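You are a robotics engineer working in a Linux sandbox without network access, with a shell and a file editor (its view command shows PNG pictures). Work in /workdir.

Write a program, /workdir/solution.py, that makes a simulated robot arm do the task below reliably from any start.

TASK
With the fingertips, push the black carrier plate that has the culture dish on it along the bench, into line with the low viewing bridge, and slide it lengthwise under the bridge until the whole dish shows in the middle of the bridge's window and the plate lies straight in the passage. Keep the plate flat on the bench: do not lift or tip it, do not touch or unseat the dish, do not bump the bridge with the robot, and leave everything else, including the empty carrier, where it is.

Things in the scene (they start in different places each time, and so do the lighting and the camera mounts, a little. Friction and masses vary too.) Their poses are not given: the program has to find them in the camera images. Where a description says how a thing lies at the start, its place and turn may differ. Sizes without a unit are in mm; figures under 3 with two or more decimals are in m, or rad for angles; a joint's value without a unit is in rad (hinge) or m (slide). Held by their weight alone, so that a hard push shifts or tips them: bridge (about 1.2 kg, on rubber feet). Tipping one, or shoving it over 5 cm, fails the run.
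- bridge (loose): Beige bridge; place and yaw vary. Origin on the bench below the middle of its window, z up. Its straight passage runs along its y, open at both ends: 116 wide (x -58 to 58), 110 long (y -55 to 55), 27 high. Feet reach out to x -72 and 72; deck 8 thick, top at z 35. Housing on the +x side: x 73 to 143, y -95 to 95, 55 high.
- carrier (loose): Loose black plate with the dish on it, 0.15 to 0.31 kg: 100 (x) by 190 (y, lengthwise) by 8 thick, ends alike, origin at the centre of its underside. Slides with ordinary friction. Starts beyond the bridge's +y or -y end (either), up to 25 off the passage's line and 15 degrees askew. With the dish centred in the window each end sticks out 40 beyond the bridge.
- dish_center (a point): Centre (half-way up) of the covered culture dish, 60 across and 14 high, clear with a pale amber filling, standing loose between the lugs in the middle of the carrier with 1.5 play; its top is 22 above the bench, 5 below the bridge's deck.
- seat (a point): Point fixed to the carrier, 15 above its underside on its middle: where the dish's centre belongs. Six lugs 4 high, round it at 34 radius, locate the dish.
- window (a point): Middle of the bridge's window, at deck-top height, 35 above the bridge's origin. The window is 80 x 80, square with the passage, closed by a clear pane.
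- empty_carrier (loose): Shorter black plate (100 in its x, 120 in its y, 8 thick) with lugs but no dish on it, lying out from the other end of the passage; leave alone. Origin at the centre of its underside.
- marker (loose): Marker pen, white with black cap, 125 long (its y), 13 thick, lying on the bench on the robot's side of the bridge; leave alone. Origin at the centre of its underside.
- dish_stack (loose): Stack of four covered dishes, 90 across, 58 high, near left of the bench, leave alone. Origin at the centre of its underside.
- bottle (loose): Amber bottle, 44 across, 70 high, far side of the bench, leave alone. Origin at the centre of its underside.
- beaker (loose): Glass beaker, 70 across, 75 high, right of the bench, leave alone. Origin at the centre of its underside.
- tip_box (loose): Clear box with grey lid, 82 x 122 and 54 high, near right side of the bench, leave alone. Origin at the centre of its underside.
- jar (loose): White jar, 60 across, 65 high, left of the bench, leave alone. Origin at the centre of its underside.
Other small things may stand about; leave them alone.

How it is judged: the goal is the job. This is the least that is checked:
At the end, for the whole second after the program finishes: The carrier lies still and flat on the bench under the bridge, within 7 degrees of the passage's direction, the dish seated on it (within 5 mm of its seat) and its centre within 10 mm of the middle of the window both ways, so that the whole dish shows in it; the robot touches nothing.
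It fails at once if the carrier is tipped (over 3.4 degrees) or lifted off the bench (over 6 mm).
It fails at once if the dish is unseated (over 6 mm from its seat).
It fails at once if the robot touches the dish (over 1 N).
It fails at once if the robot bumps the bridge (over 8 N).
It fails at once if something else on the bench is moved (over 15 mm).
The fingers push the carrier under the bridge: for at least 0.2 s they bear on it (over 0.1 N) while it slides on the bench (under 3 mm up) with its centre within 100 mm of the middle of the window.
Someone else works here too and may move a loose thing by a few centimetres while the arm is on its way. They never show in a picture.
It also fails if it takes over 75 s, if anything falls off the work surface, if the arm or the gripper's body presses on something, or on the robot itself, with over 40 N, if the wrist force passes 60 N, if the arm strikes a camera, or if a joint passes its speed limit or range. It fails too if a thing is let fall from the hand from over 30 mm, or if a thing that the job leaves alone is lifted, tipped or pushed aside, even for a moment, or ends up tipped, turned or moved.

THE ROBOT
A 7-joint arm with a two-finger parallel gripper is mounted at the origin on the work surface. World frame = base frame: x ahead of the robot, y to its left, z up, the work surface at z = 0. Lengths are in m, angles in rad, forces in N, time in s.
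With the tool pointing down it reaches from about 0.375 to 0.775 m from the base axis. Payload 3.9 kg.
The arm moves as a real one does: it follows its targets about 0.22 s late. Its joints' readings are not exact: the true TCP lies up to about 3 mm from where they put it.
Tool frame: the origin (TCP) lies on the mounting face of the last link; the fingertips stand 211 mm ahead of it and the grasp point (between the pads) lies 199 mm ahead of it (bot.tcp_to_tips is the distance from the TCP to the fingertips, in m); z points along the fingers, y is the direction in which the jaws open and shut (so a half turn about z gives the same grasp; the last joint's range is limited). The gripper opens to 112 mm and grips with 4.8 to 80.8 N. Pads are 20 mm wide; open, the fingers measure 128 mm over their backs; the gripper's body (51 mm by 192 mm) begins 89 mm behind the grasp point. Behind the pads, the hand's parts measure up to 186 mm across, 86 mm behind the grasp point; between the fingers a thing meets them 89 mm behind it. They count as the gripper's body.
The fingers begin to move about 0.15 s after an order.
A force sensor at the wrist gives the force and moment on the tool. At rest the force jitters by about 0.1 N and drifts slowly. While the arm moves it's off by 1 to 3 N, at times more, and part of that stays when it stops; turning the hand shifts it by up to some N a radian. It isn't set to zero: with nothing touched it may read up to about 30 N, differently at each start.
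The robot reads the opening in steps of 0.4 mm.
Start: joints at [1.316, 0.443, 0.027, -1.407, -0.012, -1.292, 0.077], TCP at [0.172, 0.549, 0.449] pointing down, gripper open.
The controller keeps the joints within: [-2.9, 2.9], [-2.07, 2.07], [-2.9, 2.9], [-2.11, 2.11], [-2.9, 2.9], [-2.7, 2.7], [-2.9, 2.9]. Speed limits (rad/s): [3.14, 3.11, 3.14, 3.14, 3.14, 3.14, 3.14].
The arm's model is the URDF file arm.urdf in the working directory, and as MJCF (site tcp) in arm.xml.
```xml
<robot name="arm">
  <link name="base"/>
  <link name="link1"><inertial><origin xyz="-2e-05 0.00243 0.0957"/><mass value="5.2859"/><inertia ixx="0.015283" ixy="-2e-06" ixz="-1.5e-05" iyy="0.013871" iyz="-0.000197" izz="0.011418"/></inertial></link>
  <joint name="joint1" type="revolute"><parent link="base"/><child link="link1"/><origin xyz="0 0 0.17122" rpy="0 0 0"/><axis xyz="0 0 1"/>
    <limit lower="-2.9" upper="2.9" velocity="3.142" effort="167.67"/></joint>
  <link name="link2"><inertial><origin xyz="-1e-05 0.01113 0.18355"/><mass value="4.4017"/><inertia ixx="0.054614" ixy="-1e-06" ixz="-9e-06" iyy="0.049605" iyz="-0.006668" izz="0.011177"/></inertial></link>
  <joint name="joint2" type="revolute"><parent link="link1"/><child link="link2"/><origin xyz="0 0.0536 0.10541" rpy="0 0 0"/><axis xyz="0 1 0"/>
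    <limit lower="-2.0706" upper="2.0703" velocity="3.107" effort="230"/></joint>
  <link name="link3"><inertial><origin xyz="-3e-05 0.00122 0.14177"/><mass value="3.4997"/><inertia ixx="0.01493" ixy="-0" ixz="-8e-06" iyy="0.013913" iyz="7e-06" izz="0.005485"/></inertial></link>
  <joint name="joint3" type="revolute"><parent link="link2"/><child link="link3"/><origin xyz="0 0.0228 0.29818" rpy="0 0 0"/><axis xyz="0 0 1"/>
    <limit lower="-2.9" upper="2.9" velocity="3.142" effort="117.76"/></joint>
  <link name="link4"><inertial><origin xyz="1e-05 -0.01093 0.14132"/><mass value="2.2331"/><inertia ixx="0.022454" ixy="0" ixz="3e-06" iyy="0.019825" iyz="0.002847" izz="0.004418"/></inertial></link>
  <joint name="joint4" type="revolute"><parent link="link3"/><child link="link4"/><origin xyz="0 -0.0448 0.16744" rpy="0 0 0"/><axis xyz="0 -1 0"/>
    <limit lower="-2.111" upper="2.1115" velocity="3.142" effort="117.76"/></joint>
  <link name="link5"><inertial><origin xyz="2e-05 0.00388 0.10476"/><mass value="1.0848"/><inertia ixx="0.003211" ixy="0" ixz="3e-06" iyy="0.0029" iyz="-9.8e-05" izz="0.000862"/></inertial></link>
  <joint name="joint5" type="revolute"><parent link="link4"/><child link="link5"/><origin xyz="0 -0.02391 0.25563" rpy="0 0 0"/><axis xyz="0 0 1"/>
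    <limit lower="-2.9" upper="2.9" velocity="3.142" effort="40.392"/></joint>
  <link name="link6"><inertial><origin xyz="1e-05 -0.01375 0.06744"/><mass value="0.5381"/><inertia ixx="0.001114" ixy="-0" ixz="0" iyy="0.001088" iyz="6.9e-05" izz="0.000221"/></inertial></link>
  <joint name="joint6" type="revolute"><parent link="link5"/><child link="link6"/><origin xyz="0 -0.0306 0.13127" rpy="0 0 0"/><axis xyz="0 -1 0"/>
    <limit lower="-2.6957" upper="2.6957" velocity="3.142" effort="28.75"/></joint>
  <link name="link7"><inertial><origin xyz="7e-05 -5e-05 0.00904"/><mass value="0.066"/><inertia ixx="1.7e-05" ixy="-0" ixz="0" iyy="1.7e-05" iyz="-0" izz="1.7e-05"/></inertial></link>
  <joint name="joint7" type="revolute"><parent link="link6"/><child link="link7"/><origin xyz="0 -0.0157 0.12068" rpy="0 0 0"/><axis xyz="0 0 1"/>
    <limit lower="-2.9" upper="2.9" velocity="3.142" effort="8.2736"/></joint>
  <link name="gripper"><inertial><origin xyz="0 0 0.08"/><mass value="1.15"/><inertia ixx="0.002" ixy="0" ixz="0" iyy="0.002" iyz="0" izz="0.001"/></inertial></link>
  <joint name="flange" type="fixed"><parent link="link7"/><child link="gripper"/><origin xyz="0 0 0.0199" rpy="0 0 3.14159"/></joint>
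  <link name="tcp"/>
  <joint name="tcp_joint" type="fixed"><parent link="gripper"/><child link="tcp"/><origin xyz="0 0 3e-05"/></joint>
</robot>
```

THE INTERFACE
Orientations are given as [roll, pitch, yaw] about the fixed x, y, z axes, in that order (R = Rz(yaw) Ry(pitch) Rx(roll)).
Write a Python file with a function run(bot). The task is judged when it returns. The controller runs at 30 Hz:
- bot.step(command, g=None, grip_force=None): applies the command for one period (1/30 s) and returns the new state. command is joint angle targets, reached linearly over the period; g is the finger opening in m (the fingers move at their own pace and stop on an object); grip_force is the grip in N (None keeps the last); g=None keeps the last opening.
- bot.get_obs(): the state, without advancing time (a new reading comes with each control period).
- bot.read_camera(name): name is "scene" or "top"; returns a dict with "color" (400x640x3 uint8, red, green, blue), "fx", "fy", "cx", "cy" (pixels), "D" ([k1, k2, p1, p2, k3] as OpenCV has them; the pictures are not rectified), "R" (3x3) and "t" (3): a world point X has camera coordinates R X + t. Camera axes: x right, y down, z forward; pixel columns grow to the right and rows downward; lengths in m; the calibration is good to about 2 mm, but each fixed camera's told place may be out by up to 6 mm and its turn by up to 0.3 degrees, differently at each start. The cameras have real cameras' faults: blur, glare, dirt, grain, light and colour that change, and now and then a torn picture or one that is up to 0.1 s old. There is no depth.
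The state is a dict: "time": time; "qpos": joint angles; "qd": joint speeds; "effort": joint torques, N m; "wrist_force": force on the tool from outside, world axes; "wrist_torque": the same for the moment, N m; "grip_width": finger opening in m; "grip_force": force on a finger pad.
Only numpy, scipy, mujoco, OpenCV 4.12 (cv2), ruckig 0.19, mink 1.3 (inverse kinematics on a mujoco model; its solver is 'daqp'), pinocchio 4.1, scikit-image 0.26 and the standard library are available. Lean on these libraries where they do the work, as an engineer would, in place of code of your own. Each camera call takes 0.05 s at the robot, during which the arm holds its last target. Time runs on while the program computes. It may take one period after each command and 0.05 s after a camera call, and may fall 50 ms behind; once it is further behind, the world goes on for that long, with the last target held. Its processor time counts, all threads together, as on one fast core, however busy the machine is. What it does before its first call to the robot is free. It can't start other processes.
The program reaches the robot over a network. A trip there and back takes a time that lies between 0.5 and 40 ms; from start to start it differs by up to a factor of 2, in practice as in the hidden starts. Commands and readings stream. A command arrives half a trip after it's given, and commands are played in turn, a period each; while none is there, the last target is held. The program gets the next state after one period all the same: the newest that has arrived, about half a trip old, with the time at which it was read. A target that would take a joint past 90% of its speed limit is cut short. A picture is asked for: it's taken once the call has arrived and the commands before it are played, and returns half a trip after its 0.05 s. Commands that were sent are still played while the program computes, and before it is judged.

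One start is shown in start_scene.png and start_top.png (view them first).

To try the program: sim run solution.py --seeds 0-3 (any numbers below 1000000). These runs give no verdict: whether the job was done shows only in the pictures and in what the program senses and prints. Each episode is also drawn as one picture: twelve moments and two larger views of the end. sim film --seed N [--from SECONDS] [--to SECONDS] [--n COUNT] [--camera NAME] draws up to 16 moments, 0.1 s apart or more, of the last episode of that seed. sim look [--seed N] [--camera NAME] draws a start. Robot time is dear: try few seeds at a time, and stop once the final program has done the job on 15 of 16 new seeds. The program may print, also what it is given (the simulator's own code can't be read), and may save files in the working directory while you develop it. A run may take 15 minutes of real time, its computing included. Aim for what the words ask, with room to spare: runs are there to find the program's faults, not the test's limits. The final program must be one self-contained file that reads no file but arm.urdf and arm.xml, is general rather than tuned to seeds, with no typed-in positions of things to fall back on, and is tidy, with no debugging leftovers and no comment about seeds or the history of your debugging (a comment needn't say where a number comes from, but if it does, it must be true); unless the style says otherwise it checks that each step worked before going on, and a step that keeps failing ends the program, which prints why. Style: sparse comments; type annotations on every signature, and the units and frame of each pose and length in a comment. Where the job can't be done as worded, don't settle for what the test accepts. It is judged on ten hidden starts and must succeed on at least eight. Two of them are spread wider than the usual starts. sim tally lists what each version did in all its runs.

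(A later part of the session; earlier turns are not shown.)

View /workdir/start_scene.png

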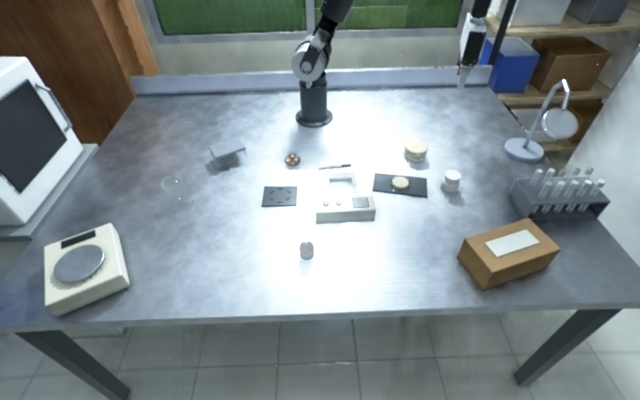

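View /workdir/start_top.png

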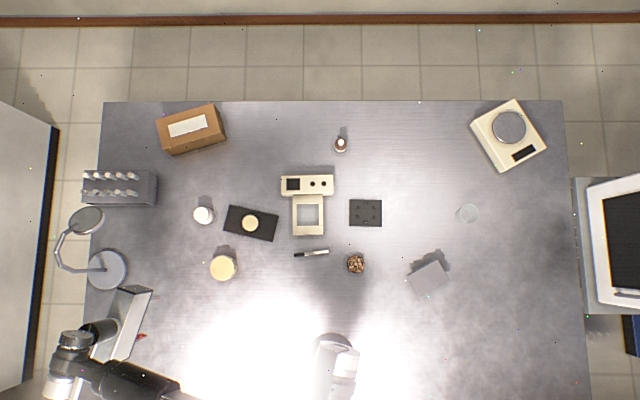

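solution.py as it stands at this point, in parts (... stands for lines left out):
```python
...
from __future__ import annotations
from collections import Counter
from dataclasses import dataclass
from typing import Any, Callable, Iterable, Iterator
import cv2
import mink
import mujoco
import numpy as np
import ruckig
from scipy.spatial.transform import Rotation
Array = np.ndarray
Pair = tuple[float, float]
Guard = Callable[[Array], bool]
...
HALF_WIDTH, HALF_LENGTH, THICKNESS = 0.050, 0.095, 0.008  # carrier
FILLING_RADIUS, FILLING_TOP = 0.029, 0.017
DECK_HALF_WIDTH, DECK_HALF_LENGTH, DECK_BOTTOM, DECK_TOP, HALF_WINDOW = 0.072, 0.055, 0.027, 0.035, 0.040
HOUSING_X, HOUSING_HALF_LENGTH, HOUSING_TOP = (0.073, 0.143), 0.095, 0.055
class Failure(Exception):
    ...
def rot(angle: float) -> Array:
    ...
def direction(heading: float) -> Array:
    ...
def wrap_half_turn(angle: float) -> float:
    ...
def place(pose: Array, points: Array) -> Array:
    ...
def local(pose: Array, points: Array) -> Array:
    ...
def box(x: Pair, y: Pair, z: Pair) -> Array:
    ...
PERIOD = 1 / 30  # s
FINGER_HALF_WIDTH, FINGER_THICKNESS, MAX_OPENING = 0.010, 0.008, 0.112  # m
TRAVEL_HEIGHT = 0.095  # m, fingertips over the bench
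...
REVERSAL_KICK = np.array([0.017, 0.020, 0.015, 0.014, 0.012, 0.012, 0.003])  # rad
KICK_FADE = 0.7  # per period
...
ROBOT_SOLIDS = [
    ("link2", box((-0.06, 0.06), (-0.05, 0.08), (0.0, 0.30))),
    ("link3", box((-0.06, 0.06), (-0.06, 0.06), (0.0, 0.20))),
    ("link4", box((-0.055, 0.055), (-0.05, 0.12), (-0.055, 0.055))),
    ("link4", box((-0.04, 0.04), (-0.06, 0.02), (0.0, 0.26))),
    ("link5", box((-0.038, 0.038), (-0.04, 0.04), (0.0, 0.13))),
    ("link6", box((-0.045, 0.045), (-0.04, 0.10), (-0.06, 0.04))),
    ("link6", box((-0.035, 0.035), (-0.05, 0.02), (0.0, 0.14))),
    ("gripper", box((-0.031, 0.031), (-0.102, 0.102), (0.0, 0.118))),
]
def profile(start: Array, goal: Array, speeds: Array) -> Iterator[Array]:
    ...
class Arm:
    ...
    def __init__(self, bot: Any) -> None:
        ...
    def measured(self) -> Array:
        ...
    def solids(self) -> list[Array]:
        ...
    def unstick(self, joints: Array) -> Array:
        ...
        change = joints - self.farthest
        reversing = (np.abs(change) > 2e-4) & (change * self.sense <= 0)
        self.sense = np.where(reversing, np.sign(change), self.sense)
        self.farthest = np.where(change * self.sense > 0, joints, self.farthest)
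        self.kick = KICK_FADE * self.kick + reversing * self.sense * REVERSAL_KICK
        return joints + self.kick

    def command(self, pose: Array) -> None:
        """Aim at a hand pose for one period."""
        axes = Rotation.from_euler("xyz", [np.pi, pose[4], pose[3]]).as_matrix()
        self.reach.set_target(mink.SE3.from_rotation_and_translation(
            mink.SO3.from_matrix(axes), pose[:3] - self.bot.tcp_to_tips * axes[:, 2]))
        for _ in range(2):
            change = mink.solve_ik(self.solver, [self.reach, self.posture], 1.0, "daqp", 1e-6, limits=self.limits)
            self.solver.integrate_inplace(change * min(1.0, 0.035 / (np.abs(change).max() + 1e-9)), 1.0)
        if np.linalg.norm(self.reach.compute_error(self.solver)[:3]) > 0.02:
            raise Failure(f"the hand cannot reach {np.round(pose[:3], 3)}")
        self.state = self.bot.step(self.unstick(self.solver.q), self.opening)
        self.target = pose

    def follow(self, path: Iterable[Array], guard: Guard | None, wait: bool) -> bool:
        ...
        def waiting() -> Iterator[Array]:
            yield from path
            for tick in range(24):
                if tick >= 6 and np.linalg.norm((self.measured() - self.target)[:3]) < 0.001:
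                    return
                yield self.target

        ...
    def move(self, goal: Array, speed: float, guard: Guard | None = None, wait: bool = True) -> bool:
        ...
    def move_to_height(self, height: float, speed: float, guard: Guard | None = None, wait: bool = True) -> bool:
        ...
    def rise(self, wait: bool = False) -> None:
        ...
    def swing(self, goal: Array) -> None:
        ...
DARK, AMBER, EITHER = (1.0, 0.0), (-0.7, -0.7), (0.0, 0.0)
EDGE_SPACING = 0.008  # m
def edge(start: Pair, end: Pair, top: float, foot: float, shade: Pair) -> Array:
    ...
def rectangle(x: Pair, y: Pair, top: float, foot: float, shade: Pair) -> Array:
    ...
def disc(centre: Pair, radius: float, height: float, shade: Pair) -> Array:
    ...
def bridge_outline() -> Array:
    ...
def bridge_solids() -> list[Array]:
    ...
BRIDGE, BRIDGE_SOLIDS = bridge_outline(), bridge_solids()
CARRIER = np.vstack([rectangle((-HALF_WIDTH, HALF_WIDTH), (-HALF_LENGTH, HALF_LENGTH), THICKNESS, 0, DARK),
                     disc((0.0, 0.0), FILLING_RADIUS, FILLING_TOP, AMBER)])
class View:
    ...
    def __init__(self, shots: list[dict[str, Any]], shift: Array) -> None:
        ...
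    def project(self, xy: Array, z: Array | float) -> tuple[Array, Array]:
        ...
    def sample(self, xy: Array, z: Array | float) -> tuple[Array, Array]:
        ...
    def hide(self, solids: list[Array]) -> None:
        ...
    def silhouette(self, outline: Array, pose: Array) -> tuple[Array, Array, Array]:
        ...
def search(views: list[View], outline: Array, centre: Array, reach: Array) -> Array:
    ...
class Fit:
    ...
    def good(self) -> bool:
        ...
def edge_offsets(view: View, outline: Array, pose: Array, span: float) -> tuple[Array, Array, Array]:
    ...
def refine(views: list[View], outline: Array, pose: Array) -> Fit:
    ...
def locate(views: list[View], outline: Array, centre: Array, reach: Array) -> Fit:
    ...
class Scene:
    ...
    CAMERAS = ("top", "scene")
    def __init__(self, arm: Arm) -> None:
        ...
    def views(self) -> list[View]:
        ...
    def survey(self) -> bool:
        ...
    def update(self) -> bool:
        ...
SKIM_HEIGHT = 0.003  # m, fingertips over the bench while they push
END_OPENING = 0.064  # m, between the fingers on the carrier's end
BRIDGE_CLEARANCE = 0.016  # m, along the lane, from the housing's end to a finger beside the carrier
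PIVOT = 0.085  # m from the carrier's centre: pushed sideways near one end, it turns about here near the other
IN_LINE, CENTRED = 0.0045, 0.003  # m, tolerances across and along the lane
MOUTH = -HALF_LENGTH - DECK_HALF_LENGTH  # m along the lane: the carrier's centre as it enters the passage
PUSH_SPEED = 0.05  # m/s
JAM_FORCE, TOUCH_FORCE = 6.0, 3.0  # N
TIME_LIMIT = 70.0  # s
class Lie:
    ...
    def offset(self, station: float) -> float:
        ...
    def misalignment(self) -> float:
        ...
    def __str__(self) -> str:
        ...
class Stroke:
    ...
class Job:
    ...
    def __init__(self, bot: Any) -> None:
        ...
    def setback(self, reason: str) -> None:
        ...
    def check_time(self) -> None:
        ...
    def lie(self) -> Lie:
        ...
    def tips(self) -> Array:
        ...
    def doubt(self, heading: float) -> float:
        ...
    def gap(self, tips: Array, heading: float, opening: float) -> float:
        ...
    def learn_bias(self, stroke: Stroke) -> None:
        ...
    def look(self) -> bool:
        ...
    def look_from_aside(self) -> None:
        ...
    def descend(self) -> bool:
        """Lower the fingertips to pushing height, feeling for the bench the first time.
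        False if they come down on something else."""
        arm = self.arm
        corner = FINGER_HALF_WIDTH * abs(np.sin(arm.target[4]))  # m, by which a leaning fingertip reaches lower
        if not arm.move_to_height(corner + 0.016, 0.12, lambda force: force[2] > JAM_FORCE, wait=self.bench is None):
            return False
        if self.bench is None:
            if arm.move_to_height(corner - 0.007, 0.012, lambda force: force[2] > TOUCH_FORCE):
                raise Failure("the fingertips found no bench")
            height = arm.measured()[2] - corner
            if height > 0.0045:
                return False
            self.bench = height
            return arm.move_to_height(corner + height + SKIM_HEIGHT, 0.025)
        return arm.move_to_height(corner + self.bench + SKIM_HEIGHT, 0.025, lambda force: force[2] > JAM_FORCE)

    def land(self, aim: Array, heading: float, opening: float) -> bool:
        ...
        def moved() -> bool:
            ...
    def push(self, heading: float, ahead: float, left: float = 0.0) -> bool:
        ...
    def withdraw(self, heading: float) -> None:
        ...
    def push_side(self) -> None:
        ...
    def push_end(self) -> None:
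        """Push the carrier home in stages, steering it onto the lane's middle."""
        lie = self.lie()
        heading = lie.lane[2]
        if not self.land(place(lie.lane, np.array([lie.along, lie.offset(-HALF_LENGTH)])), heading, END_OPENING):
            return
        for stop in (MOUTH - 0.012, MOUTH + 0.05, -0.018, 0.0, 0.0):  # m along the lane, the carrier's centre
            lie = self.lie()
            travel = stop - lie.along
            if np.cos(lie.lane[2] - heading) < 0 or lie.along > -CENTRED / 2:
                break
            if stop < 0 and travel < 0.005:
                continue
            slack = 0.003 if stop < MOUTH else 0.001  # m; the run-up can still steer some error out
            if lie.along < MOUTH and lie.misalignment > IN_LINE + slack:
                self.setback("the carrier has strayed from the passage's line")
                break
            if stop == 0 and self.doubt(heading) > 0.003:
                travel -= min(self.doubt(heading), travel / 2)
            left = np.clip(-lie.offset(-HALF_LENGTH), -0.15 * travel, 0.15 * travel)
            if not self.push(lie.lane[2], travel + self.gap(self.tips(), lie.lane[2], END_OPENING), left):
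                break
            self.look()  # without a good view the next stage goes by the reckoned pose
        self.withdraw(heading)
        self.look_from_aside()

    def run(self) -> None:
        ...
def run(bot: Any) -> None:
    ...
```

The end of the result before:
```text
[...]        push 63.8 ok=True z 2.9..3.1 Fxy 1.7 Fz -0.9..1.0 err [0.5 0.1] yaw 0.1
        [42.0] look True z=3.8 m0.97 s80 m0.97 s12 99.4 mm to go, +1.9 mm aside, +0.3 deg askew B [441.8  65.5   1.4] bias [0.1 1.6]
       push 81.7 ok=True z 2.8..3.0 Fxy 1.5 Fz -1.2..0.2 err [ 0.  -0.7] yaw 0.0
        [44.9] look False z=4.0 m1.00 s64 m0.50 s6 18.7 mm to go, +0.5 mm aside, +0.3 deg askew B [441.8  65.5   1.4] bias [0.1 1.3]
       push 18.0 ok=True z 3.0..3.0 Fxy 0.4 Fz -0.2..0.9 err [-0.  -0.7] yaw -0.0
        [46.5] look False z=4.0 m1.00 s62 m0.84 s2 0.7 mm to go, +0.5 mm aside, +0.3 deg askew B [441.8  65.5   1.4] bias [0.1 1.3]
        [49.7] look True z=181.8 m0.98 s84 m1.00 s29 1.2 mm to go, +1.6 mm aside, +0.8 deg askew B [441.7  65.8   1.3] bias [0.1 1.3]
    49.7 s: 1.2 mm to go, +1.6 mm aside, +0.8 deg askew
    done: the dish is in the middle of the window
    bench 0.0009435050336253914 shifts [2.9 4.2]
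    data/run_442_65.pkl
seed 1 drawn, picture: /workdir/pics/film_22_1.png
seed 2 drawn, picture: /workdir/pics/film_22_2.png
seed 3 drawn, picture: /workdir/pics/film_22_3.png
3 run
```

```bash
cd /workdir; python3 - <<'E'
import pickle,numpy as np
np.set_printoptions(precision=2,suppress=True,linewidth=200)
A=np.array(pickle.load(open('data/run_622_-51.pkl','rb'))['steps'])
m=(A[:,0]>8.9)&(A[:,0]<11.6)
print(np.c_[A[m,0],A[m][:,[1,2,3,6,7,8]]*1e3,A[m,11:14]])
A=np.array(pickle.load(open('data/run_442_65.pkl','rb'))['steps'])
m=(A[:,0]>20.4)&(A[:,0]<21.9)
print(np.c_[A[m,0],A[m][:,[1,2,3,6,7,8]]*1e3,A[m,11:14]])
E
```

```text
[[   8.91  724.05 -245.34    3.5   723.97 -245.55    6.29   -2.06   -4.41   -1.93]
 [   8.94  724.05 -245.34    3.1   724.01 -245.4     5.86   -1.94   -4.1    -1.93]
 [   8.97  724.05 -245.34    2.7   724.08 -245.23    5.43   -1.83   -4.13   -1.9 ]
 [   9.01  724.05 -245.34    2.3   724.14 -245.12    5.05   -1.81   -4.08   -2.03]
 [   9.04  724.05 -245.34    1.9   724.15 -245.04    4.61   -1.51   -4.14   -1.93]
 [   9.07  724.05 -245.34    1.5   724.15 -245.05    4.21   -1.7    -4.26   -1.78]
 [   9.11  724.05 -245.34    1.1   724.16 -245.03    3.8    -1.59   -4.28   -1.73]
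 [   9.14  724.05 -245.34    0.7   724.14 -245.08    3.44   -1.63   -4.07   -1.53]
 [   9.18  724.05 -245.34    0.3   724.12 -245.1     3.02   -1.45   -4.11   -1.68]
 [   9.21  724.05 -245.34   -0.1   724.13 -245.05    2.63   -1.55   -4.14   -1.42]
 [   9.24  724.05 -245.34   -0.5   724.14 -245.07    2.22   -1.48   -4.01   -1.6 ]
 [   9.28  724.05 -245.34   -0.9   724.15 -245.1     1.83   -1.64   -3.92   -1.71]
 [   9.31  724.05 -245.34   -1.3   724.13 -245.07    1.43   -1.55   -3.94   -1.8 ]
 [   9.34  724.05 -245.34   -1.7   724.15 -245.1     1.33   -3.04   -3.55    6.07]
 [   9.38  724.15 -245.1     1.33  724.16 -245.06    1.31   -2.96   -3.73    7.19]
 [   9.41  724.15 -245.1     1.34  724.16 -245.07    1.31   -2.88   -3.54    7.61]
 [   9.44  724.15 -245.1     1.37  724.12 -245.07    1.29   -2.97   -3.62    7.59]
 [   9.47  724.15 -245.1     1.46  724.13 -245.02    1.26   -2.87   -3.6     7.54]
 [   9.51  724.15 -245.1     1.63  724.17 -245.06    1.35   -2.91   -3.61    7.27]
 [   9.54  724.15 -245.1     1.89  724.16 -245.04    1.3    -2.83   -3.55    7.17]
 [   9.57  724.15 -245.1     2.23  724.16 -245.07    1.31   -2.87   -3.57    7.24]
 [   9.61  724.15 -245.1     2.61  724.16 -245.06    1.3    -2.89   -3.55    7.19]
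 [   9.64  724.15 -245.1     3.    724.12 -245.05    1.26   -2.83   -3.61    7.15]
 [   9.68  724.15 -245.1     3.38  724.18 -245.08    1.32   -2.83   -3.51    7.16]
 [   9.71  724.15 -245.1     3.72  724.14 -245.06    1.3    -2.88   -3.56    7.17]
 [   9.74  724.15 -245.1     4.    724.14 -245.09    1.32   -2.86   -3.6     7.35]
 [   9.78  724.15 -245.1     4.17  724.13 -245.08    1.3    -2.91   -3.54    7.22]
 [   9.81  724.15 -245.1     4.27  724.13 -245.04    1.3    -2.87   -3.6     7.2 ]
 [   9.84  724.15 -245.1     4.3   724.16 -245.04    1.29   -2.89   -3.55    7.24]
 [   9.88  724.15 -245.1     4.31  724.17 -245.07    1.31   -2.88   -3.52    7.23]
 [   9.91  724.15 -245.1     4.31  724.17 -245.05    1.33   -2.89   -3.63    7.21]
 [   9.94  724.15 -245.1     4.31  724.19 -245.04    1.36   -2.92   -3.54    7.17]
 [   9.97  724.15 -245.1     4.31  724.16 -245.07    1.33   -2.87   -3.51    7.18]
 [  10.01  724.15 -245.1     4.31  724.18 -245.04    1.32   -2.89   -3.58    7.17]
 [  10.04  724.15 -245.1     4.31  724.15 -245.07    1.31   -2.84   -3.67    7.18]
 [  10.07  724.15 -245.1     4.31  724.13 -245.06    1.29   -2.88   -3.6     7.23]
 [  10.11  724.15 -245.1     4.31  724.16 -245.05    1.33   -3.02   -3.54    7.29]
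 [  10.14  724.15 -245.1     4.31  724.17 -245.05    1.32   -2.89   -3.63    7.21]
 [  10.18  724.15 -245.1     4.31  724.16 -245.09    1.34   -2.92   -3.55    7.21]
 [  10.21  724.15 -245.1     4.31  724.18 -245.1     1.32   -2.93   -3.51    7.25]
 [  10.24  724.15 -245.1     4.31  724.16 -245.06    1.3    -2.87   -3.55    7.24]
 [  10.28  724.15 -245.1     4.31  724.14 -245.08    1.3    -2.89   -3.57    7.07]
 [  10.31  724.15 -245.1     4.31  724.15 -245.06    1.33   -2.95   -3.54    7.15]
 [  10.34  724.15 -245.1     4.31  724.13 -245.11    1.31   -2.83   -3.53    7.15]
 [  10.38  724.15 -245.1     4.31  724.15 -245.09    1.28   -2.88   -3.51    7.2 ]
 [  10.41  724.15 -245.1     4.31  724.14 -245.08    1.31   -2.88   -3.51    7.23]
 [  10.44  724.15 -245.1     4.31  724.17 -245.11    1.35   -2.81   -3.59    7.29]
 [  10.47  724.15 -245.1     4.31  724.16 -245.09    1.32   -2.9    -3.58    7.18]
 [  10.51  724.15 -245.1     4.31  724.14 -245.02    1.27   -2.82   -3.55    7.24]
 [  10.54  724.15 -245.1     4.31  724.15 -245.11    1.32   -2.9    -3.61    7.22]
 [  10.57  724.15 -245.1     4.31  724.18 -245.02    1.32   -2.93   -3.61    7.23]
 [  10.61  724.15 -245.1     4.31  724.16 -245.03    1.31   -2.88   -3.53    7.2 ]
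 [  10.64  724.15 -245.1     4.31  724.17 -245.06    1.32   -2.86   -3.65    7.21]
 [  10.68  724.15 -245.1     4.31  724.15 -245.05    1.3    -2.9    -3.57    7.2 ]
 [  10.71  724.15 -245.1     4.31  724.17 -245.06    1.33   -2.83   -3.56    7.17]
 [  11.3   724.14 -245.1     4.31  724.15 -245.12    1.33   -2.88   -3.57    7.15]
 [  11.33  724.07 -245.11    4.31  724.14 -245.08    1.3    -2.88   -3.58    7.2 ]
 [  11.37  723.9  -245.13    4.31  724.19 -245.05    1.34   -2.83   -3.59    7.2 ]
 [  11.4   723.56 -245.18    4.31  724.13 -245.07    1.3    -2.84   -3.59    7.26]
 [  11.43  723.   -245.25    4.31  724.15 -245.03    1.28   -2.36   -3.81    8.33]
 [  11.47  722.22 -245.36    4.31  724.08 -245.09    1.24    0.96   -3.75   12.21]
 [  11.5   721.24 -245.49    4.31  724.07 -245.17    1.23    2.54    3.75   16.27]
 [  11.53  724.07 -245.17    1.23  724.05 -245.14    1.15    1.62    6.01   23.61]
 [  11.57  724.09 -245.17    1.24  724.04 -245.18    1.13    0.99    6.02   22.91]]
[[  20.41  527.17 -142.25    3.94  532.1  -142.06    3.63    2.02   -0.9    -0.18]
 [  20.44  525.61 -142.3     3.94  531.81 -141.97    3.57    2.08   -0.9    -0.02]
 [  20.48  523.98 -142.35    3.94  531.3  -141.92    3.56    2.31   -0.93    0.29]
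 [  20.51  522.31 -142.4     3.94  530.64 -141.84    3.55    2.08   -0.58    0.69]
 [  20.54  520.65 -142.45    3.94  529.74 -141.88    3.55    2.69   -1.13    0.43]
 [  20.57  518.98 -142.5     3.94  528.79 -141.81    3.54    2.32   -1.22   -0.01]
 [  20.61  517.31 -142.55    3.94  527.64 -141.64    3.49    2.57   -0.54    0.5 ]
 [  20.64  515.66 -142.6     3.94  526.39 -141.56    3.49    2.21   -0.6    -0.31]
 [  20.68  514.05 -142.65    3.94  525.07 -141.6     3.52    1.83   -1.29    0.06]
 [  20.71  512.56 -142.69    3.94  523.79 -141.67    3.57    2.4    -1.41   -0.5 ]
 [  20.74  511.24 -142.73    3.94  522.38 -141.79    3.66    2.     -1.04   -0.29]
 [  20.77  510.13 -142.76    3.94  520.79 -141.86    3.65    2.17   -0.96   -0.6 ]
 [  20.81  509.25 -142.79    3.94  519.21 -141.92    3.63    2.62   -0.63   -0.38]
 [  20.84  508.58 -142.81    3.94  517.64 -142.04    3.63    2.83   -0.88    0.54]
 [  20.88  508.14 -142.82    3.94  516.09 -142.09    3.6     2.65    0.11    0.57]
 [  20.91  507.89 -142.83    3.94  514.64 -142.19    3.59    2.78   -0.31    0.44]
 [  20.94  507.77 -142.83    3.94  513.35 -142.25    3.61    2.94   -0.24    0.41]
 [  20.98  507.74 -142.84    3.94  512.11 -142.38    3.62    2.66   -0.17   -0.46]
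 [  21.01  507.74 -142.84    3.94  511.07 -142.46    3.69    2.36   -0.19   -0.46]
 [  21.04  507.74 -142.84    3.94  510.22 -142.58    3.72    2.09   -0.16   -0.59]
 [  21.07  507.74 -142.84    3.94  509.58 -142.69    3.79    2.27   -0.34   -0.29]
 [  21.11  507.74 -142.84    3.94  509.18 -142.69    3.86    2.06   -1.03   -0.21]
 [  21.14  507.74 -142.84    3.94  508.8  -142.59    3.89    2.82   -0.02   -0.25]
 [  21.18  507.74 -142.84    3.94  508.59 -142.57    3.91    2.72   -0.57   -0.32]
 [  21.21  507.74 -142.84    3.94  508.36 -142.52    3.91    2.87   -0.44   -0.34]
 [  21.85  507.73 -142.84    3.94  516.31 -143.35    7.25    2.49   -0.69    0.23]
 [  21.88  507.67 -142.85    3.94  516.54 -143.3     7.3     2.39   -0.53    0.09]]
```

```bash
cd /workdir; python3 - <<'E'
s=open('solution.py').read()
def rep(a,b):
    global s
    assert s.count(a)==1,a
    s=s.replace(a,b)
rep('''    def command(self, pose: Array) -> None:
        """Aim at a hand pose for one period."""
        axes =''','''    def solve(self, pose: Array) -> None:
        """Bring the solver's joints to a hand pose close to its last."""
        axes =''')
rep('''        self.state = self.bot.step(self.unstick''','''
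    def command(self, pose: Array) -> None:
        """Aim at a hand pose for one period."""
        if not np.array_equal(pose, self.target):
            self.solve(pose)
        self.state = self.bot.step(self.unstick''')
rep('''                if tick >= 6 and np.linalg.norm((self.measured() - self.target)[:3]) < 0.001:
''','''                arrived = np.linalg.norm((self.measured() - self.target)[:3]) < 0.001
                if tick >= 6 and arrived and np.abs(self.kick).max() < 3e-4:
''')
rep('''            if arm.move_to_height(corner - 0.007, 0.012,''','''            if arm.move_to_height(corner - 0.007, 0.010,''')
rep('''            return arm.move_to_height(corner + height + SKIM_HEIGHT, 0.025)
        return arm.move_to_height(corner + self.bench + SKIM_HEIGHT, 0.025, lambda force: force[2] > JAM_FORCE)
''','''            arm.move_to_height(corner + 0.016, 0.06)  # well clear: the joints would stick on a short lift
        skim = corner + self.bench + SKIM_HEIGHT
        free = arm.move_to_height(skim, 0.025, lambda force: force[2] > JAM_FORCE)
        return free and abs(arm.measured()[2] - skim) < 0.002
''')
rep('''corner + 0.016, 0.12, lambda force: force[2] > JAM_FORCE, wait=self.bench is None):''','''corner + 0.014, 0.12, lambda force: force[2] > JAM_FORCE, wait=self.bench is None):''')
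rep("arm.move_to_height(corner + 0.016, 0.06)","arm.move_to_height(corner + 0.014, 0.06)")
rep('''            left = np.clip(-lie.offset(-HALF_LENGTH), -0.15 * travel, 0.15 * travel)
''','''            gain = 1.0 if stop < MOUTH else 0.5  # less of it shows once it is under the deck
            left = np.clip(-gain * lie.offset(-HALF_LENGTH), -0.15 * travel, 0.15 * travel)
''')
open('solution.py','w').write(s)
E
cat solution.py hooks.py > dbg.py; sim run dbg.py --seeds 4-7 | cut -c1-150
```

```text
seed 4: ran (40.68 s, 2.9 s of it while the program computed)
  peaks (forces smoothed over 0.04 s; joint_speed as a share of its limit): {'wrist_N': 13.33, 'joint_speed': 0.37}
  printed:
        [2.2] look True z=238.1 m0.99 s87 m1.00 s56 204.1 mm to go, -18.6 mm aside, -9.2 deg askew B [514.  111.4  -7.3] bias [0. 0.]
    2.2 s: 204.1 mm to go, -18.6 mm aside, -9.2 deg askew
        [5.7] look True z=95.1 m1.00 s87 m1.00 s25 204.4 mm to go, -18.8 mm aside, -9.2 deg askew B [513.9 111.5  -7.3] bias [0. 0.]
        [11.3] look True z=4.2 m1.00 s79 m0.93 s13 204.0 mm to go, -18.5 mm aside, -9.2 deg askew B [513.7 111.5  -7.3] bias [0. 0.]
       push 28.1 ok=True z 2.5..3.2 Fxy 0.9 Fz -0.7..0.7 err [0.5 0.2] yaw -0.0
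        [13.2] look True z=4.2 m1.00 s83 m1.00 s12 213.3 mm to go, +4.7 mm aside, +0.7 deg askew B [513.8 111.4  -7.3] bias [0. 0.]
    14.4 s: 213.3 mm to go, +4.7 mm aside, +0.7 deg askew
        [16.1] look True z=95.0 m1.00 s85 m0.96 s29 214.0 mm to go, +4.6 mm aside, +0.7 deg askew B [513.8 111.5  -7.3] bias [ 8. -1.]
        [18.7] look True z=4.2 m1.00 s84 m0.92 s28 213.7 mm to go, +5.0 mm aside, +0.7 deg askew B [513.9 111.4  -7.3] bias [ 8. -1.]
       push 13.0 ok=True z 2.7..3.4 Fxy 1.0 Fz -0.6..0.5 err [-0.9  0.1] yaw -0.0
        [20.4] look True z=4.9 m1.00 s83 m1.00 s29 213.8 mm to go, +0.8 mm aside, +1.0 deg askew B [514.  111.3  -7.3] bias [ 8. -1.]
    21.7 s: 213.8 mm to go, +0.8 mm aside, +1.0 deg askew
        [24.2] look True z=95.0 m0.99 s84 m1.00 s47 213.7 mm to go, -0.3 mm aside, +0.6 deg askew B [513.8 111.3  -7.3] bias [ 8.6 -1.1]
        [26.8] look True z=4.2 m1.00 s84 m1.00 s42 213.7 mm to go, -0.3 mm aside, +0.6 deg askew B [513.9 111.3  -7.3] bias [ 8.6 -1.1]
       push 64.4 ok=True z 2.5..3.1 Fxy 2.0 Fz -0.7..0.6 err [ 0.1 -0.4] yaw 0.0
        [29.2] look True z=4.2 m0.99 s83 m0.99 s22 162.8 mm to go, +0.4 mm aside, +0.5 deg askew B [513.8 111.4  -7.4] bias [ 8.6 -1.1]
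       push 62.3 ok=True z 2.7..3.1 Fxy 1.0 Fz -1.6..0.3 err [ 0.  -0.3] yaw 0.0
        [31.6] look True z=4.2 m1.00 s88 m1.00 s12 100.5 mm to go, +0.4 mm aside, +0.2 deg askew B [513.7 111.2  -7.3] bias [ 8.6 -1. ]
       push 82.2 ok=True z 2.7..3.5 Fxy 0.8 Fz -1.0..1.0 err [-0.2 -0.6] yaw -0.0
        [34.4] look True z=4.1 m1.00 s63 m0.73 s10 20.1 mm to go, +0.1 mm aside, +0.1 deg askew B [513.4 111.8  -7.4] bias [ 8.7 -0.8]
       push 19.1 ok=True z 2.9..3.3 Fxy 0.8 Fz -0.3..1.5 err [-0.1 -0.8] yaw 0.0
        [35.9] look False z=4.1 m0.98 s54 m0.80 s4 0.8 mm to go, +0.1 mm aside, +0.1 deg askew B [513.4 111.8  -7.4] bias [ 8.7 -0.3]
        [39.2] look True z=180.0 m0.99 s92 m1.00 s30 0.8 mm to go, -0.2 mm aside, +0.5 deg askew B [513.7 111.4  -7.3] bias [ 8.7 -0.3]
    39.2 s: 0.8 mm to go, -0.2 mm aside, +0.5 deg askew
    done: the dish is in the middle of the window
    bench 0.001172467117222853 shifts [-2.3  0.3]
    data/run_514_111.pkl
seed 5: ran (35.99 s, 2.69 s of it while the program computed)
  peaks (forces smoothed over 0.04 s; joint_speed as a share of its limit): {'wrist_N': 17.54, 'joint_speed': 0.41}
  printed:
        [2.3] look True z=238.1 m1.00 s96 m1.00 s63 199.2 mm to go, -21.5 mm aside, -12.7 deg askew B [578.6  18.9  -3.8] bias [0. 0.]
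    2.3 s: 199.2 mm to go, -21.5 mm aside, -12.7 deg askew
        [5.0] look True z=95.0 m0.99 s90 m1.00 s33 198.7 mm to go, -21.0 mm aside, -13.0 deg askew B [578.7  18.8  -3.8] bias [0. 0.]
        [10.7] look True z=4.2 m0.98 s90 m1.00 s36 198.9 mm to go, -21.5 mm aside, -13.4 deg askew B [578.9  18.7  -3.7] bias [0. 0.]
       push 30.9 ok=True z 2.4..3.2 Fxy 1.9 Fz -0.5..1.2 err [-0.4  0.9] yaw 0.1
        [13.1] look True z=4.2 m0.99 s89 m1.00 s25 209.3 mm to go, -2.8 mm aside, -2.5 deg askew B [578.7  18.7  -3.8] bias [0. 0.]
       push 6.3 ok=True z 2.8..3.3 Fxy 1.2 Fz -0.1..0.9 err [ 0.5 -0.8] yaw -0.1
        [14.9] look True z=4.2 m0.99 s89 m1.00 s25 209.9 mm to go, +0.4 mm aside, +0.5 deg askew B [578.7  18.7  -3.7] bias [ 1.4 -0.1]
    16.2 s: 209.9 mm to go, +0.4 mm aside, +0.5 deg askew
        [18.7] look True z=95.0 m1.00 s89 m1.00 s51 210.2 mm to go, +1.6 mm aside, +0.2 deg askew B [578.7  18.8  -3.8] bias [ 2.5 -0.2]
        [21.4] look True z=4.2 m1.00 s91 m0.96 s45 210.5 mm to go, +1.7 mm aside, +0.3 deg askew B [578.7  18.9  -3.8] bias [ 2.5 -0.2]
       push 60.3 ok=True z 2.3..3.1 Fxy 1.6 Fz -1.2..0.4 err [0.2 0.7] yaw -0.0
        [23.8] look True z=4.2 m1.00 s91 m0.96 s19 159.7 mm to go, +1.2 mm aside, +0.7 deg askew B [578.7  19.   -3.8] bias [ 2.5 -0.2]
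       push 59.1 ok=True z 2.7..3.1 Fxy 0.9 Fz -2.0..0.1 err [0.2 0.6] yaw -0.0
        [26.1] look True z=4.2 m1.00 s92 m0.98 s16 100.4 mm to go, +0.9 mm aside, +0.6 deg askew B [578.7  19.   -3.8] bias [2.7 2.3]
       push 81.9 ok=True z 2.5..3.4 Fxy 1.4 Fz -1.7..0.5 err [-0.2  1.2] yaw 0.1
        [29.6] look True z=4.1 m0.98 s88 m1.00 s20 19.9 mm to go, +1.3 mm aside, +0.4 deg askew B [578.7  18.9  -3.8] bias [2.7 2.5]
       push 18.5 ok=True z 2.9..3.1 Fxy 0.6 Fz -0.0..1.3 err [0.1 0.6] yaw -0.0
        [31.1] look True z=4.2 m0.99 s91 m1.00 s20 0.7 mm to go, +1.2 mm aside, +0.7 deg askew B [578.6  18.9  -3.8] bias [2.7 2.2]
        [34.5] look True z=180.1 m0.98 s85 m0.98 s30 0.5 mm to go, +1.3 mm aside, +0.5 deg askew B [578.7  18.8  -3.9] bias [2.7 2. ]
    34.5 s: 0.5 mm to go, +1.3 mm aside, +0.5 deg askew
    done: the dish is in the middle of the window
    bench 0.0011411107405669696 shifts [-0.7 -2.5]
    data/run_579_19.pkl
seed 6: ran (33.6 s, 2.67 s of it while the program computed)
  peaks (forces smoothed over 0.04 s; joint_speed as a share of its limit): {'wrist_N': 7.45, 'joint_speed': 0.39}
  printed:
        [2.1] look True z=238.1 m0.94 s94 m1.00 s63 206.4 mm to go, +25.2 mm aside, -4.9 deg askew B [ 657.9 -116.7   -1.9] bias [0. 0.]
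    2.1 s: 206.4 mm to go, +25.2 mm aside, -4.9 deg askew
        [5.2] look True z=95.0 m0.94 s94 m1.00 s29 206.2 mm to go, +25.4 mm aside, -5.2 deg askew B [ 657.9 -116.8   -1.9] bias [0. 0.]
        [10.7] look True z=4.6 m0.94 s94 m0.96 s16 206.0 mm to go, +25.6 mm aside, -5.1 deg askew B [ 657.9 -116.8   -1.9] bias [0. 0.]
       push 34.4 ok=True z 2.0..3.5 Fxy 1.5 Fz -0.7..0.6 err [ 0.7 -0.5] yaw -0.1
        [12.6] look True z=4.6 m0.95 s94 m1.00 s7 200.7 mm to go, +3.4 mm aside, +0.3 deg askew B [ 658.  -116.8   -1.9] bias [0. 0.]
       push 3.1 ok=True z 2.2..3.0 Fxy 1.2 Fz -1.5..-0.2 err [0.2 0.8] yaw 0.2
        [13.9] look True z=4.6 m0.94 s95 m1.00 s11 200.4 mm to go, +0.0 mm aside, +0.7 deg askew B [ 658.  -116.8   -1.9] bias [ 0.9 -0. ]
    15.1 s: 200.4 mm to go, +0.0 mm aside, +0.7 deg askew
        [17.8] look True z=94.9 m0.94 s94 m1.00 s61 200.7 mm to go, -0.4 mm aside, +0.7 deg askew B [ 657.9 -116.7   -1.9] bias [ 0.5 -0. ]
        [20.3] look True z=4.6 m0.94 s95 m1.00 s45 200.7 mm to go, -0.4 mm aside, +0.7 deg askew B [ 657.9 -116.7   -1.9] bias [ 0.5 -0. ]
       push 50.7 ok=True z 2.1..3.1 Fxy 1.7 Fz -1.0..0.4 err [0.  0.6] yaw -0.0
        [22.4] look True z=4.6 m0.94 s95 m0.99 s36 161.0 mm to go, +1.0 mm aside, +0.8 deg askew B [ 657.9 -116.7   -1.9] bias [ 0.5 -0. ]
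       push 60.5 ok=True z 2.9..3.1 Fxy 0.8 Fz -1.0..0.7 err [0.  0.5] yaw -0.0
        [24.8] look True z=4.6 m0.95 s94 m1.00 s20 100.3 mm to go, +1.2 mm aside, +0.8 deg askew B [ 657.9 -116.6   -1.9] bias [0.6 1.4]
       push 81.8 ok=True z 2.9..3.1 Fxy 0.8 Fz -1.0..0.5 err [-0.   0.4] yaw -0.0
        [27.6] look True z=4.6 m0.95 s97 m1.00 s17 19.3 mm to go, +1.4 mm aside, +0.5 deg askew B [ 657.9 -116.7   -1.8] bias [0.6 1.5]
       push 18.7 ok=True z 2.5..3.0 Fxy 1.0 Fz -0.4..1.2 err [0.2 0.7] yaw 0.1
        [29.0] look True z=4.6 m0.94 s83 m1.00 s12 0.7 mm to go, +1.1 mm aside, +1.1 deg askew B [ 657.9 -116.7   -1.9] bias [0.6 1. ]
        [32.1] look True z=179.9 m0.94 s97 m1.00 s29 0.6 mm to go, +1.3 mm aside, +0.9 deg askew B [ 657.9 -116.7   -2. ] bias [0.5 0.8]
    32.1 s: 0.6 mm to go, +1.3 mm aside, +0.9 deg askew
    done: the dish is in the middle of the window
    bench 0.001580667009650094 shifts [4.1 2.1]
    data/run_658_-117.pkl
seed 7: ran (32.69 s, 2.6 s of it while the program computed)
  peaks (forces smoothed over 0.04 s; joint_speed as a share of its limit): {'wrist_N': 14.09, 'joint_speed': 0.37}
  printed:
        [2.1] look True z=238.1 m1.00 s92 m1.00 s54 205.2 mm to go, -15.6 mm aside, +9.1 deg askew B [466.4  34.1  -4.6] bias [0. 0.]
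    2.1 s: 205.2 mm to go, -15.6 mm aside, +9.1 deg askew
        [5.8] look True z=95.0 m1.00 s88 m1.00 s35 205.1 mm to go, -15.4 mm aside, +9.3 deg askew B [466.3  34.1  -4.6] bias [0. 0.]
        [11.4] look True z=3.9 m1.00 s58 m1.00 s19 205.3 mm to go, -15.2 mm aside, +9.5 deg askew B [466.3  34.1  -4.6] bias [0. 0.]
       push 25.0 ok=True z 2.5..3.2 Fxy 0.9 Fz -0.6..0.8 err [ 0.5 -0.2] yaw 0.1
        [13.2] look True z=3.9 m1.00 s68 m1.00 s15 196.9 mm to go, +1.9 mm aside, -0.0 deg askew B [466.3  34.1  -4.5] bias [0. 0.]
    14.5 s: 196.9 mm to go, +1.9 mm aside, -0.0 deg askew
        [16.8] look True z=95.1 m1.00 s84 m0.98 s40 196.9 mm to go, +0.3 mm aside, +0.6 deg askew B [466.4  34.2  -4.6] bias [ 5.9 -0.5]
        [19.4] look True z=4.0 m1.00 s86 m1.00 s30 196.9 mm to go, +0.5 mm aside, +0.6 deg askew B [466.4  34.2  -4.6] bias [ 5.9 -0.5]
       push 46.7 ok=True z 2.6..3.1 Fxy 1.0 Fz -0.7..0.7 err [ 0.  -0.6] yaw 0.0
        [21.5] look True z=3.9 m1.00 s74 m0.96 s21 161.2 mm to go, +0.9 mm aside, +0.5 deg askew B [466.3  34.1  -4.6] bias [ 5.9 -0.5]
       push 60.7 ok=True z 3.0..3.1 Fxy 1.0 Fz -0.6..1.2 err [-0.1 -0.7] yaw 0.0
        [23.8] look True z=3.9 m1.00 s87 m0.98 s12 100.4 mm to go, +0.7 mm aside, +1.0 deg askew B [466.3  34.2  -4.6] bias [ 5.8 -1.8]
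       push 81.7 ok=True z 3.0..3.0 Fxy 0.7 Fz -0.6..1.0 err [-0.  -0.4] yaw 0.0
        [26.6] look True z=3.9 m1.00 s65 m1.00 s16 19.8 mm to go, +1.0 mm aside, +0.9 deg askew B [466.4  34.5  -4.7] bias [ 5.8 -1.8]
       push 19.0 ok=True z 3.0..3.0 Fxy 0.9 Fz -0.8..0.2 err [ 0.  -0.6] yaw 0.1
        [28.1] look True z=3.9 m1.00 s63 m1.00 s12 0.7 mm to go, +1.0 mm aside, +1.0 deg askew B [466.3  34.5  -4.8] bias [ 5.8 -1.2]
        [31.2] look True z=180.0 m1.00 s91 m1.00 s34 0.6 mm to go, +2.0 mm aside, +0.3 deg askew B [466.4  34.3  -4.7] bias [ 5.8 -1.2]
    31.2 s: 0.6 mm to go, +2.0 mm aside, +0.3 deg askew
    done: the dish is in the middle of the window
    bench 0.0009088829372215224 shifts [-5.4  5.1]
    data/run_466_34.pkl
seed 4 drawn, picture: /workdir/pics/film_26_4.png
seed 5 drawn, picture: /workdir/pics/film_26_5.png
seed 6 drawn, picture: /workdir/pics/film_26_6.png
seed 7 drawn, picture: /workdir/pics/film_26_7.png
4 run
```

View /workdir/pics/film_26_5.png

```bash
cd /workdir; python3 - <<'E'
import pickle,numpy as np
np.set_printoptions(precision=2,suppress=True,linewidth=200)
for f in('579_19','514_111','466_34'):
    A=np.array(pickle.load(open(f'data/run_{f}.pkl','rb'))['steps'])
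    d=A[:,11:14]-np.median(A[:,11:14],0); i=np.linalg.norm(d,axis=1).argmax()
    print(f); print(np.c_[A[:,0],A[:,[1,2,3,6,7,8]]*1e3,d][i-5:i+5])
E
```

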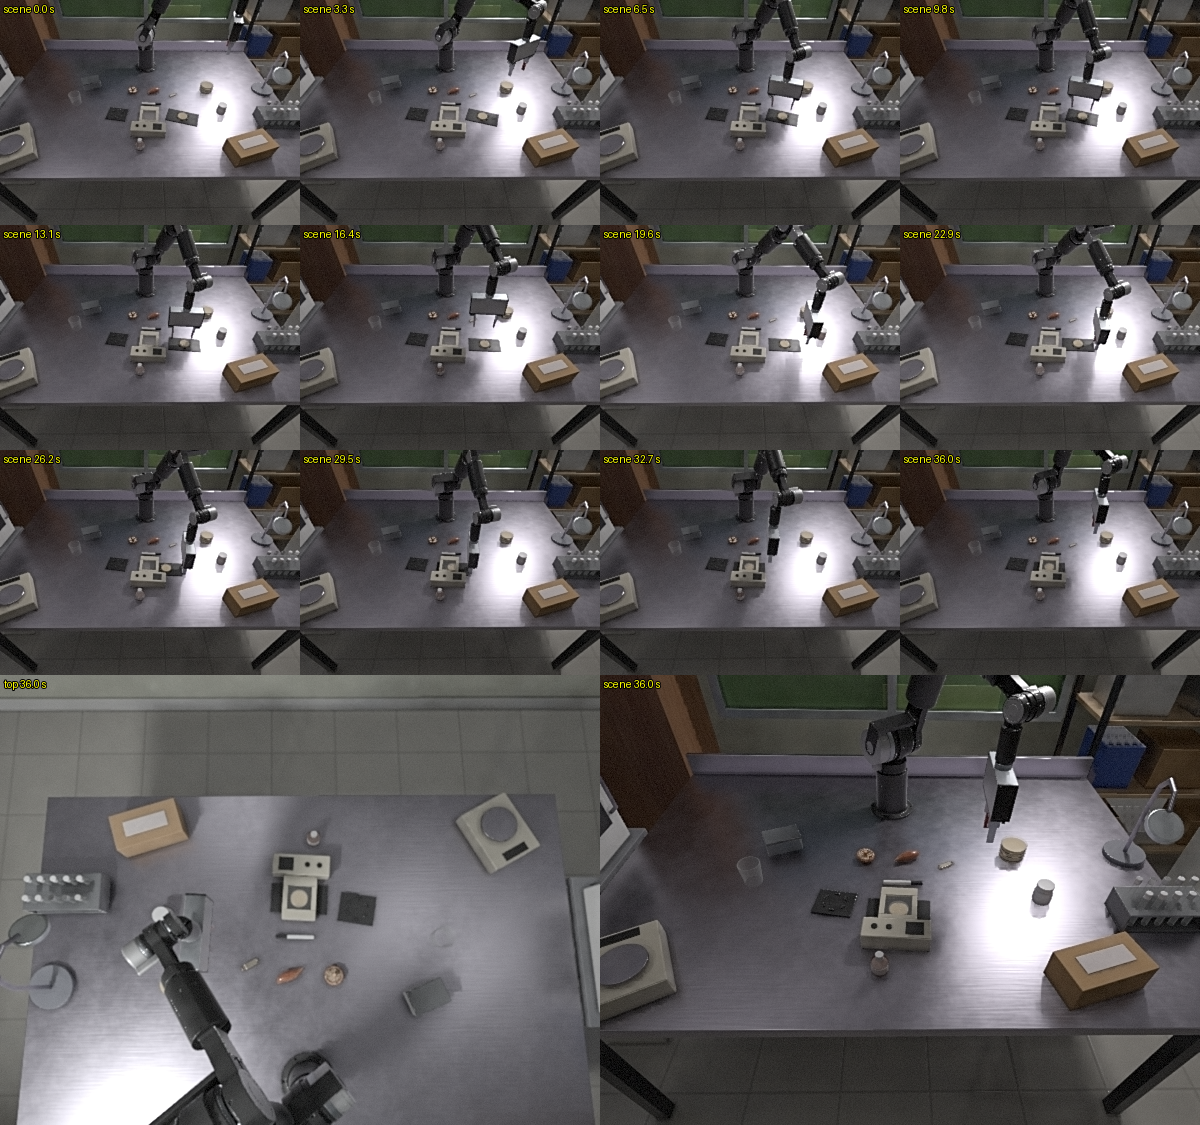

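```text
579_19
[[  8.42 497.22 225.21   2.53 497.23 225.2    1.14  -2.58  -1.76  16.01]
 [  8.45 497.22 225.21   3.45 497.23 225.23   1.17  -2.62  -1.93  16.32]
 [  8.48 497.22 225.21   4.6  497.21 225.21   1.15  -2.79  -2.04  16.52]
 [  8.52 497.22 225.21   5.89 497.22 225.19   1.13  -2.87  -2.04  16.7 ]
 [  8.55 497.22 225.21   7.26 497.23 225.23   1.16  -2.92  -2.14  17.01]
 [  8.58 497.22 225.21   8.65 497.26 225.22   1.16  -3.02  -1.36  17.32]
 [  8.62 497.22 225.21   9.99 497.23 225.22   1.17  -1.15  -0.94  15.91]
 [  8.65 497.22 225.21  11.2  497.22 225.21   1.2    1.35  -0.11   6.57]
 [  8.68 497.22 225.21  12.24 497.07 225.16   1.29   2.4   -0.15   0.22]
 [  8.72 497.22 225.21  13.02 496.48 224.95   1.45   2.23  -0.5   -0.27]]
514_111
[[  8.73 579.68 -99.55  -0.08 579.68 -99.54   2.22  -0.38   0.19  -0.02]
 [  8.77 579.68 -99.55  -0.42 579.64 -99.54   1.89  -0.37   0.28  -0.05]
 [  8.8  579.68 -99.55  -0.75 579.66 -99.58   1.57  -0.24   0.23   0.11]
 [  8.83 579.68 -99.55  -1.08 579.69 -99.58   1.25  -0.55   0.32   0.19]
 [  8.87 579.68 -99.55  -1.42 579.71 -99.54   1.14  -2.94   0.53  13.35]
 [  8.9  579.71 -99.54   1.14 579.72 -99.59   1.17  -2.95   0.78  13.49]
 [  8.93 579.71 -99.54   1.15 579.65 -99.53   1.12  -2.95   0.79  13.42]
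 [  8.97 579.71 -99.54   1.23 579.66 -99.54   1.12  -2.88   0.76  13.27]
 [  9.   579.71 -99.54   1.44 579.73 -99.55   1.15  -2.9    0.76  13.11]
 [  9.03 579.71 -99.54   1.85 579.68 -99.52   1.13  -2.86   0.82  13.18]]
466_34
[[   8.88  538.35 -181.05   -0.08  538.35 -181.03    2.22    1.42    0.02    0.09]
 [   8.91  538.35 -181.05   -0.42  538.37 -181.04    1.89    1.31    0.09    0.05]
 [   8.94  538.35 -181.05   -0.75  538.34 -181.05    1.55    1.07    0.14    0.12]
 [   8.97  538.35 -181.05   -1.08  538.35 -181.08    1.22    1.42    0.35    0.11]
 [   9.01  538.35 -181.05   -1.42  538.35 -181.07    0.92    0.59    0.54    8.05]
 [   9.04  538.35 -181.07    0.92  538.34 -181.1     0.91   -0.23    1.09   14.62]
 [   9.07  538.35 -181.07    0.94  538.38 -181.04    0.93   -0.17    1.2    14.25]
 [   9.11  538.35 -181.07    1.01  538.34 -181.02    0.89   -0.18    1.17   14.02]
 [   9.14  538.35 -181.07    1.22  538.37 -181.06    0.93   -0.09    1.1    14.02]
 [   9.18  538.35 -181.07    1.64  538.34 -181.07    0.92   -0.23    1.03   13.94]]
```

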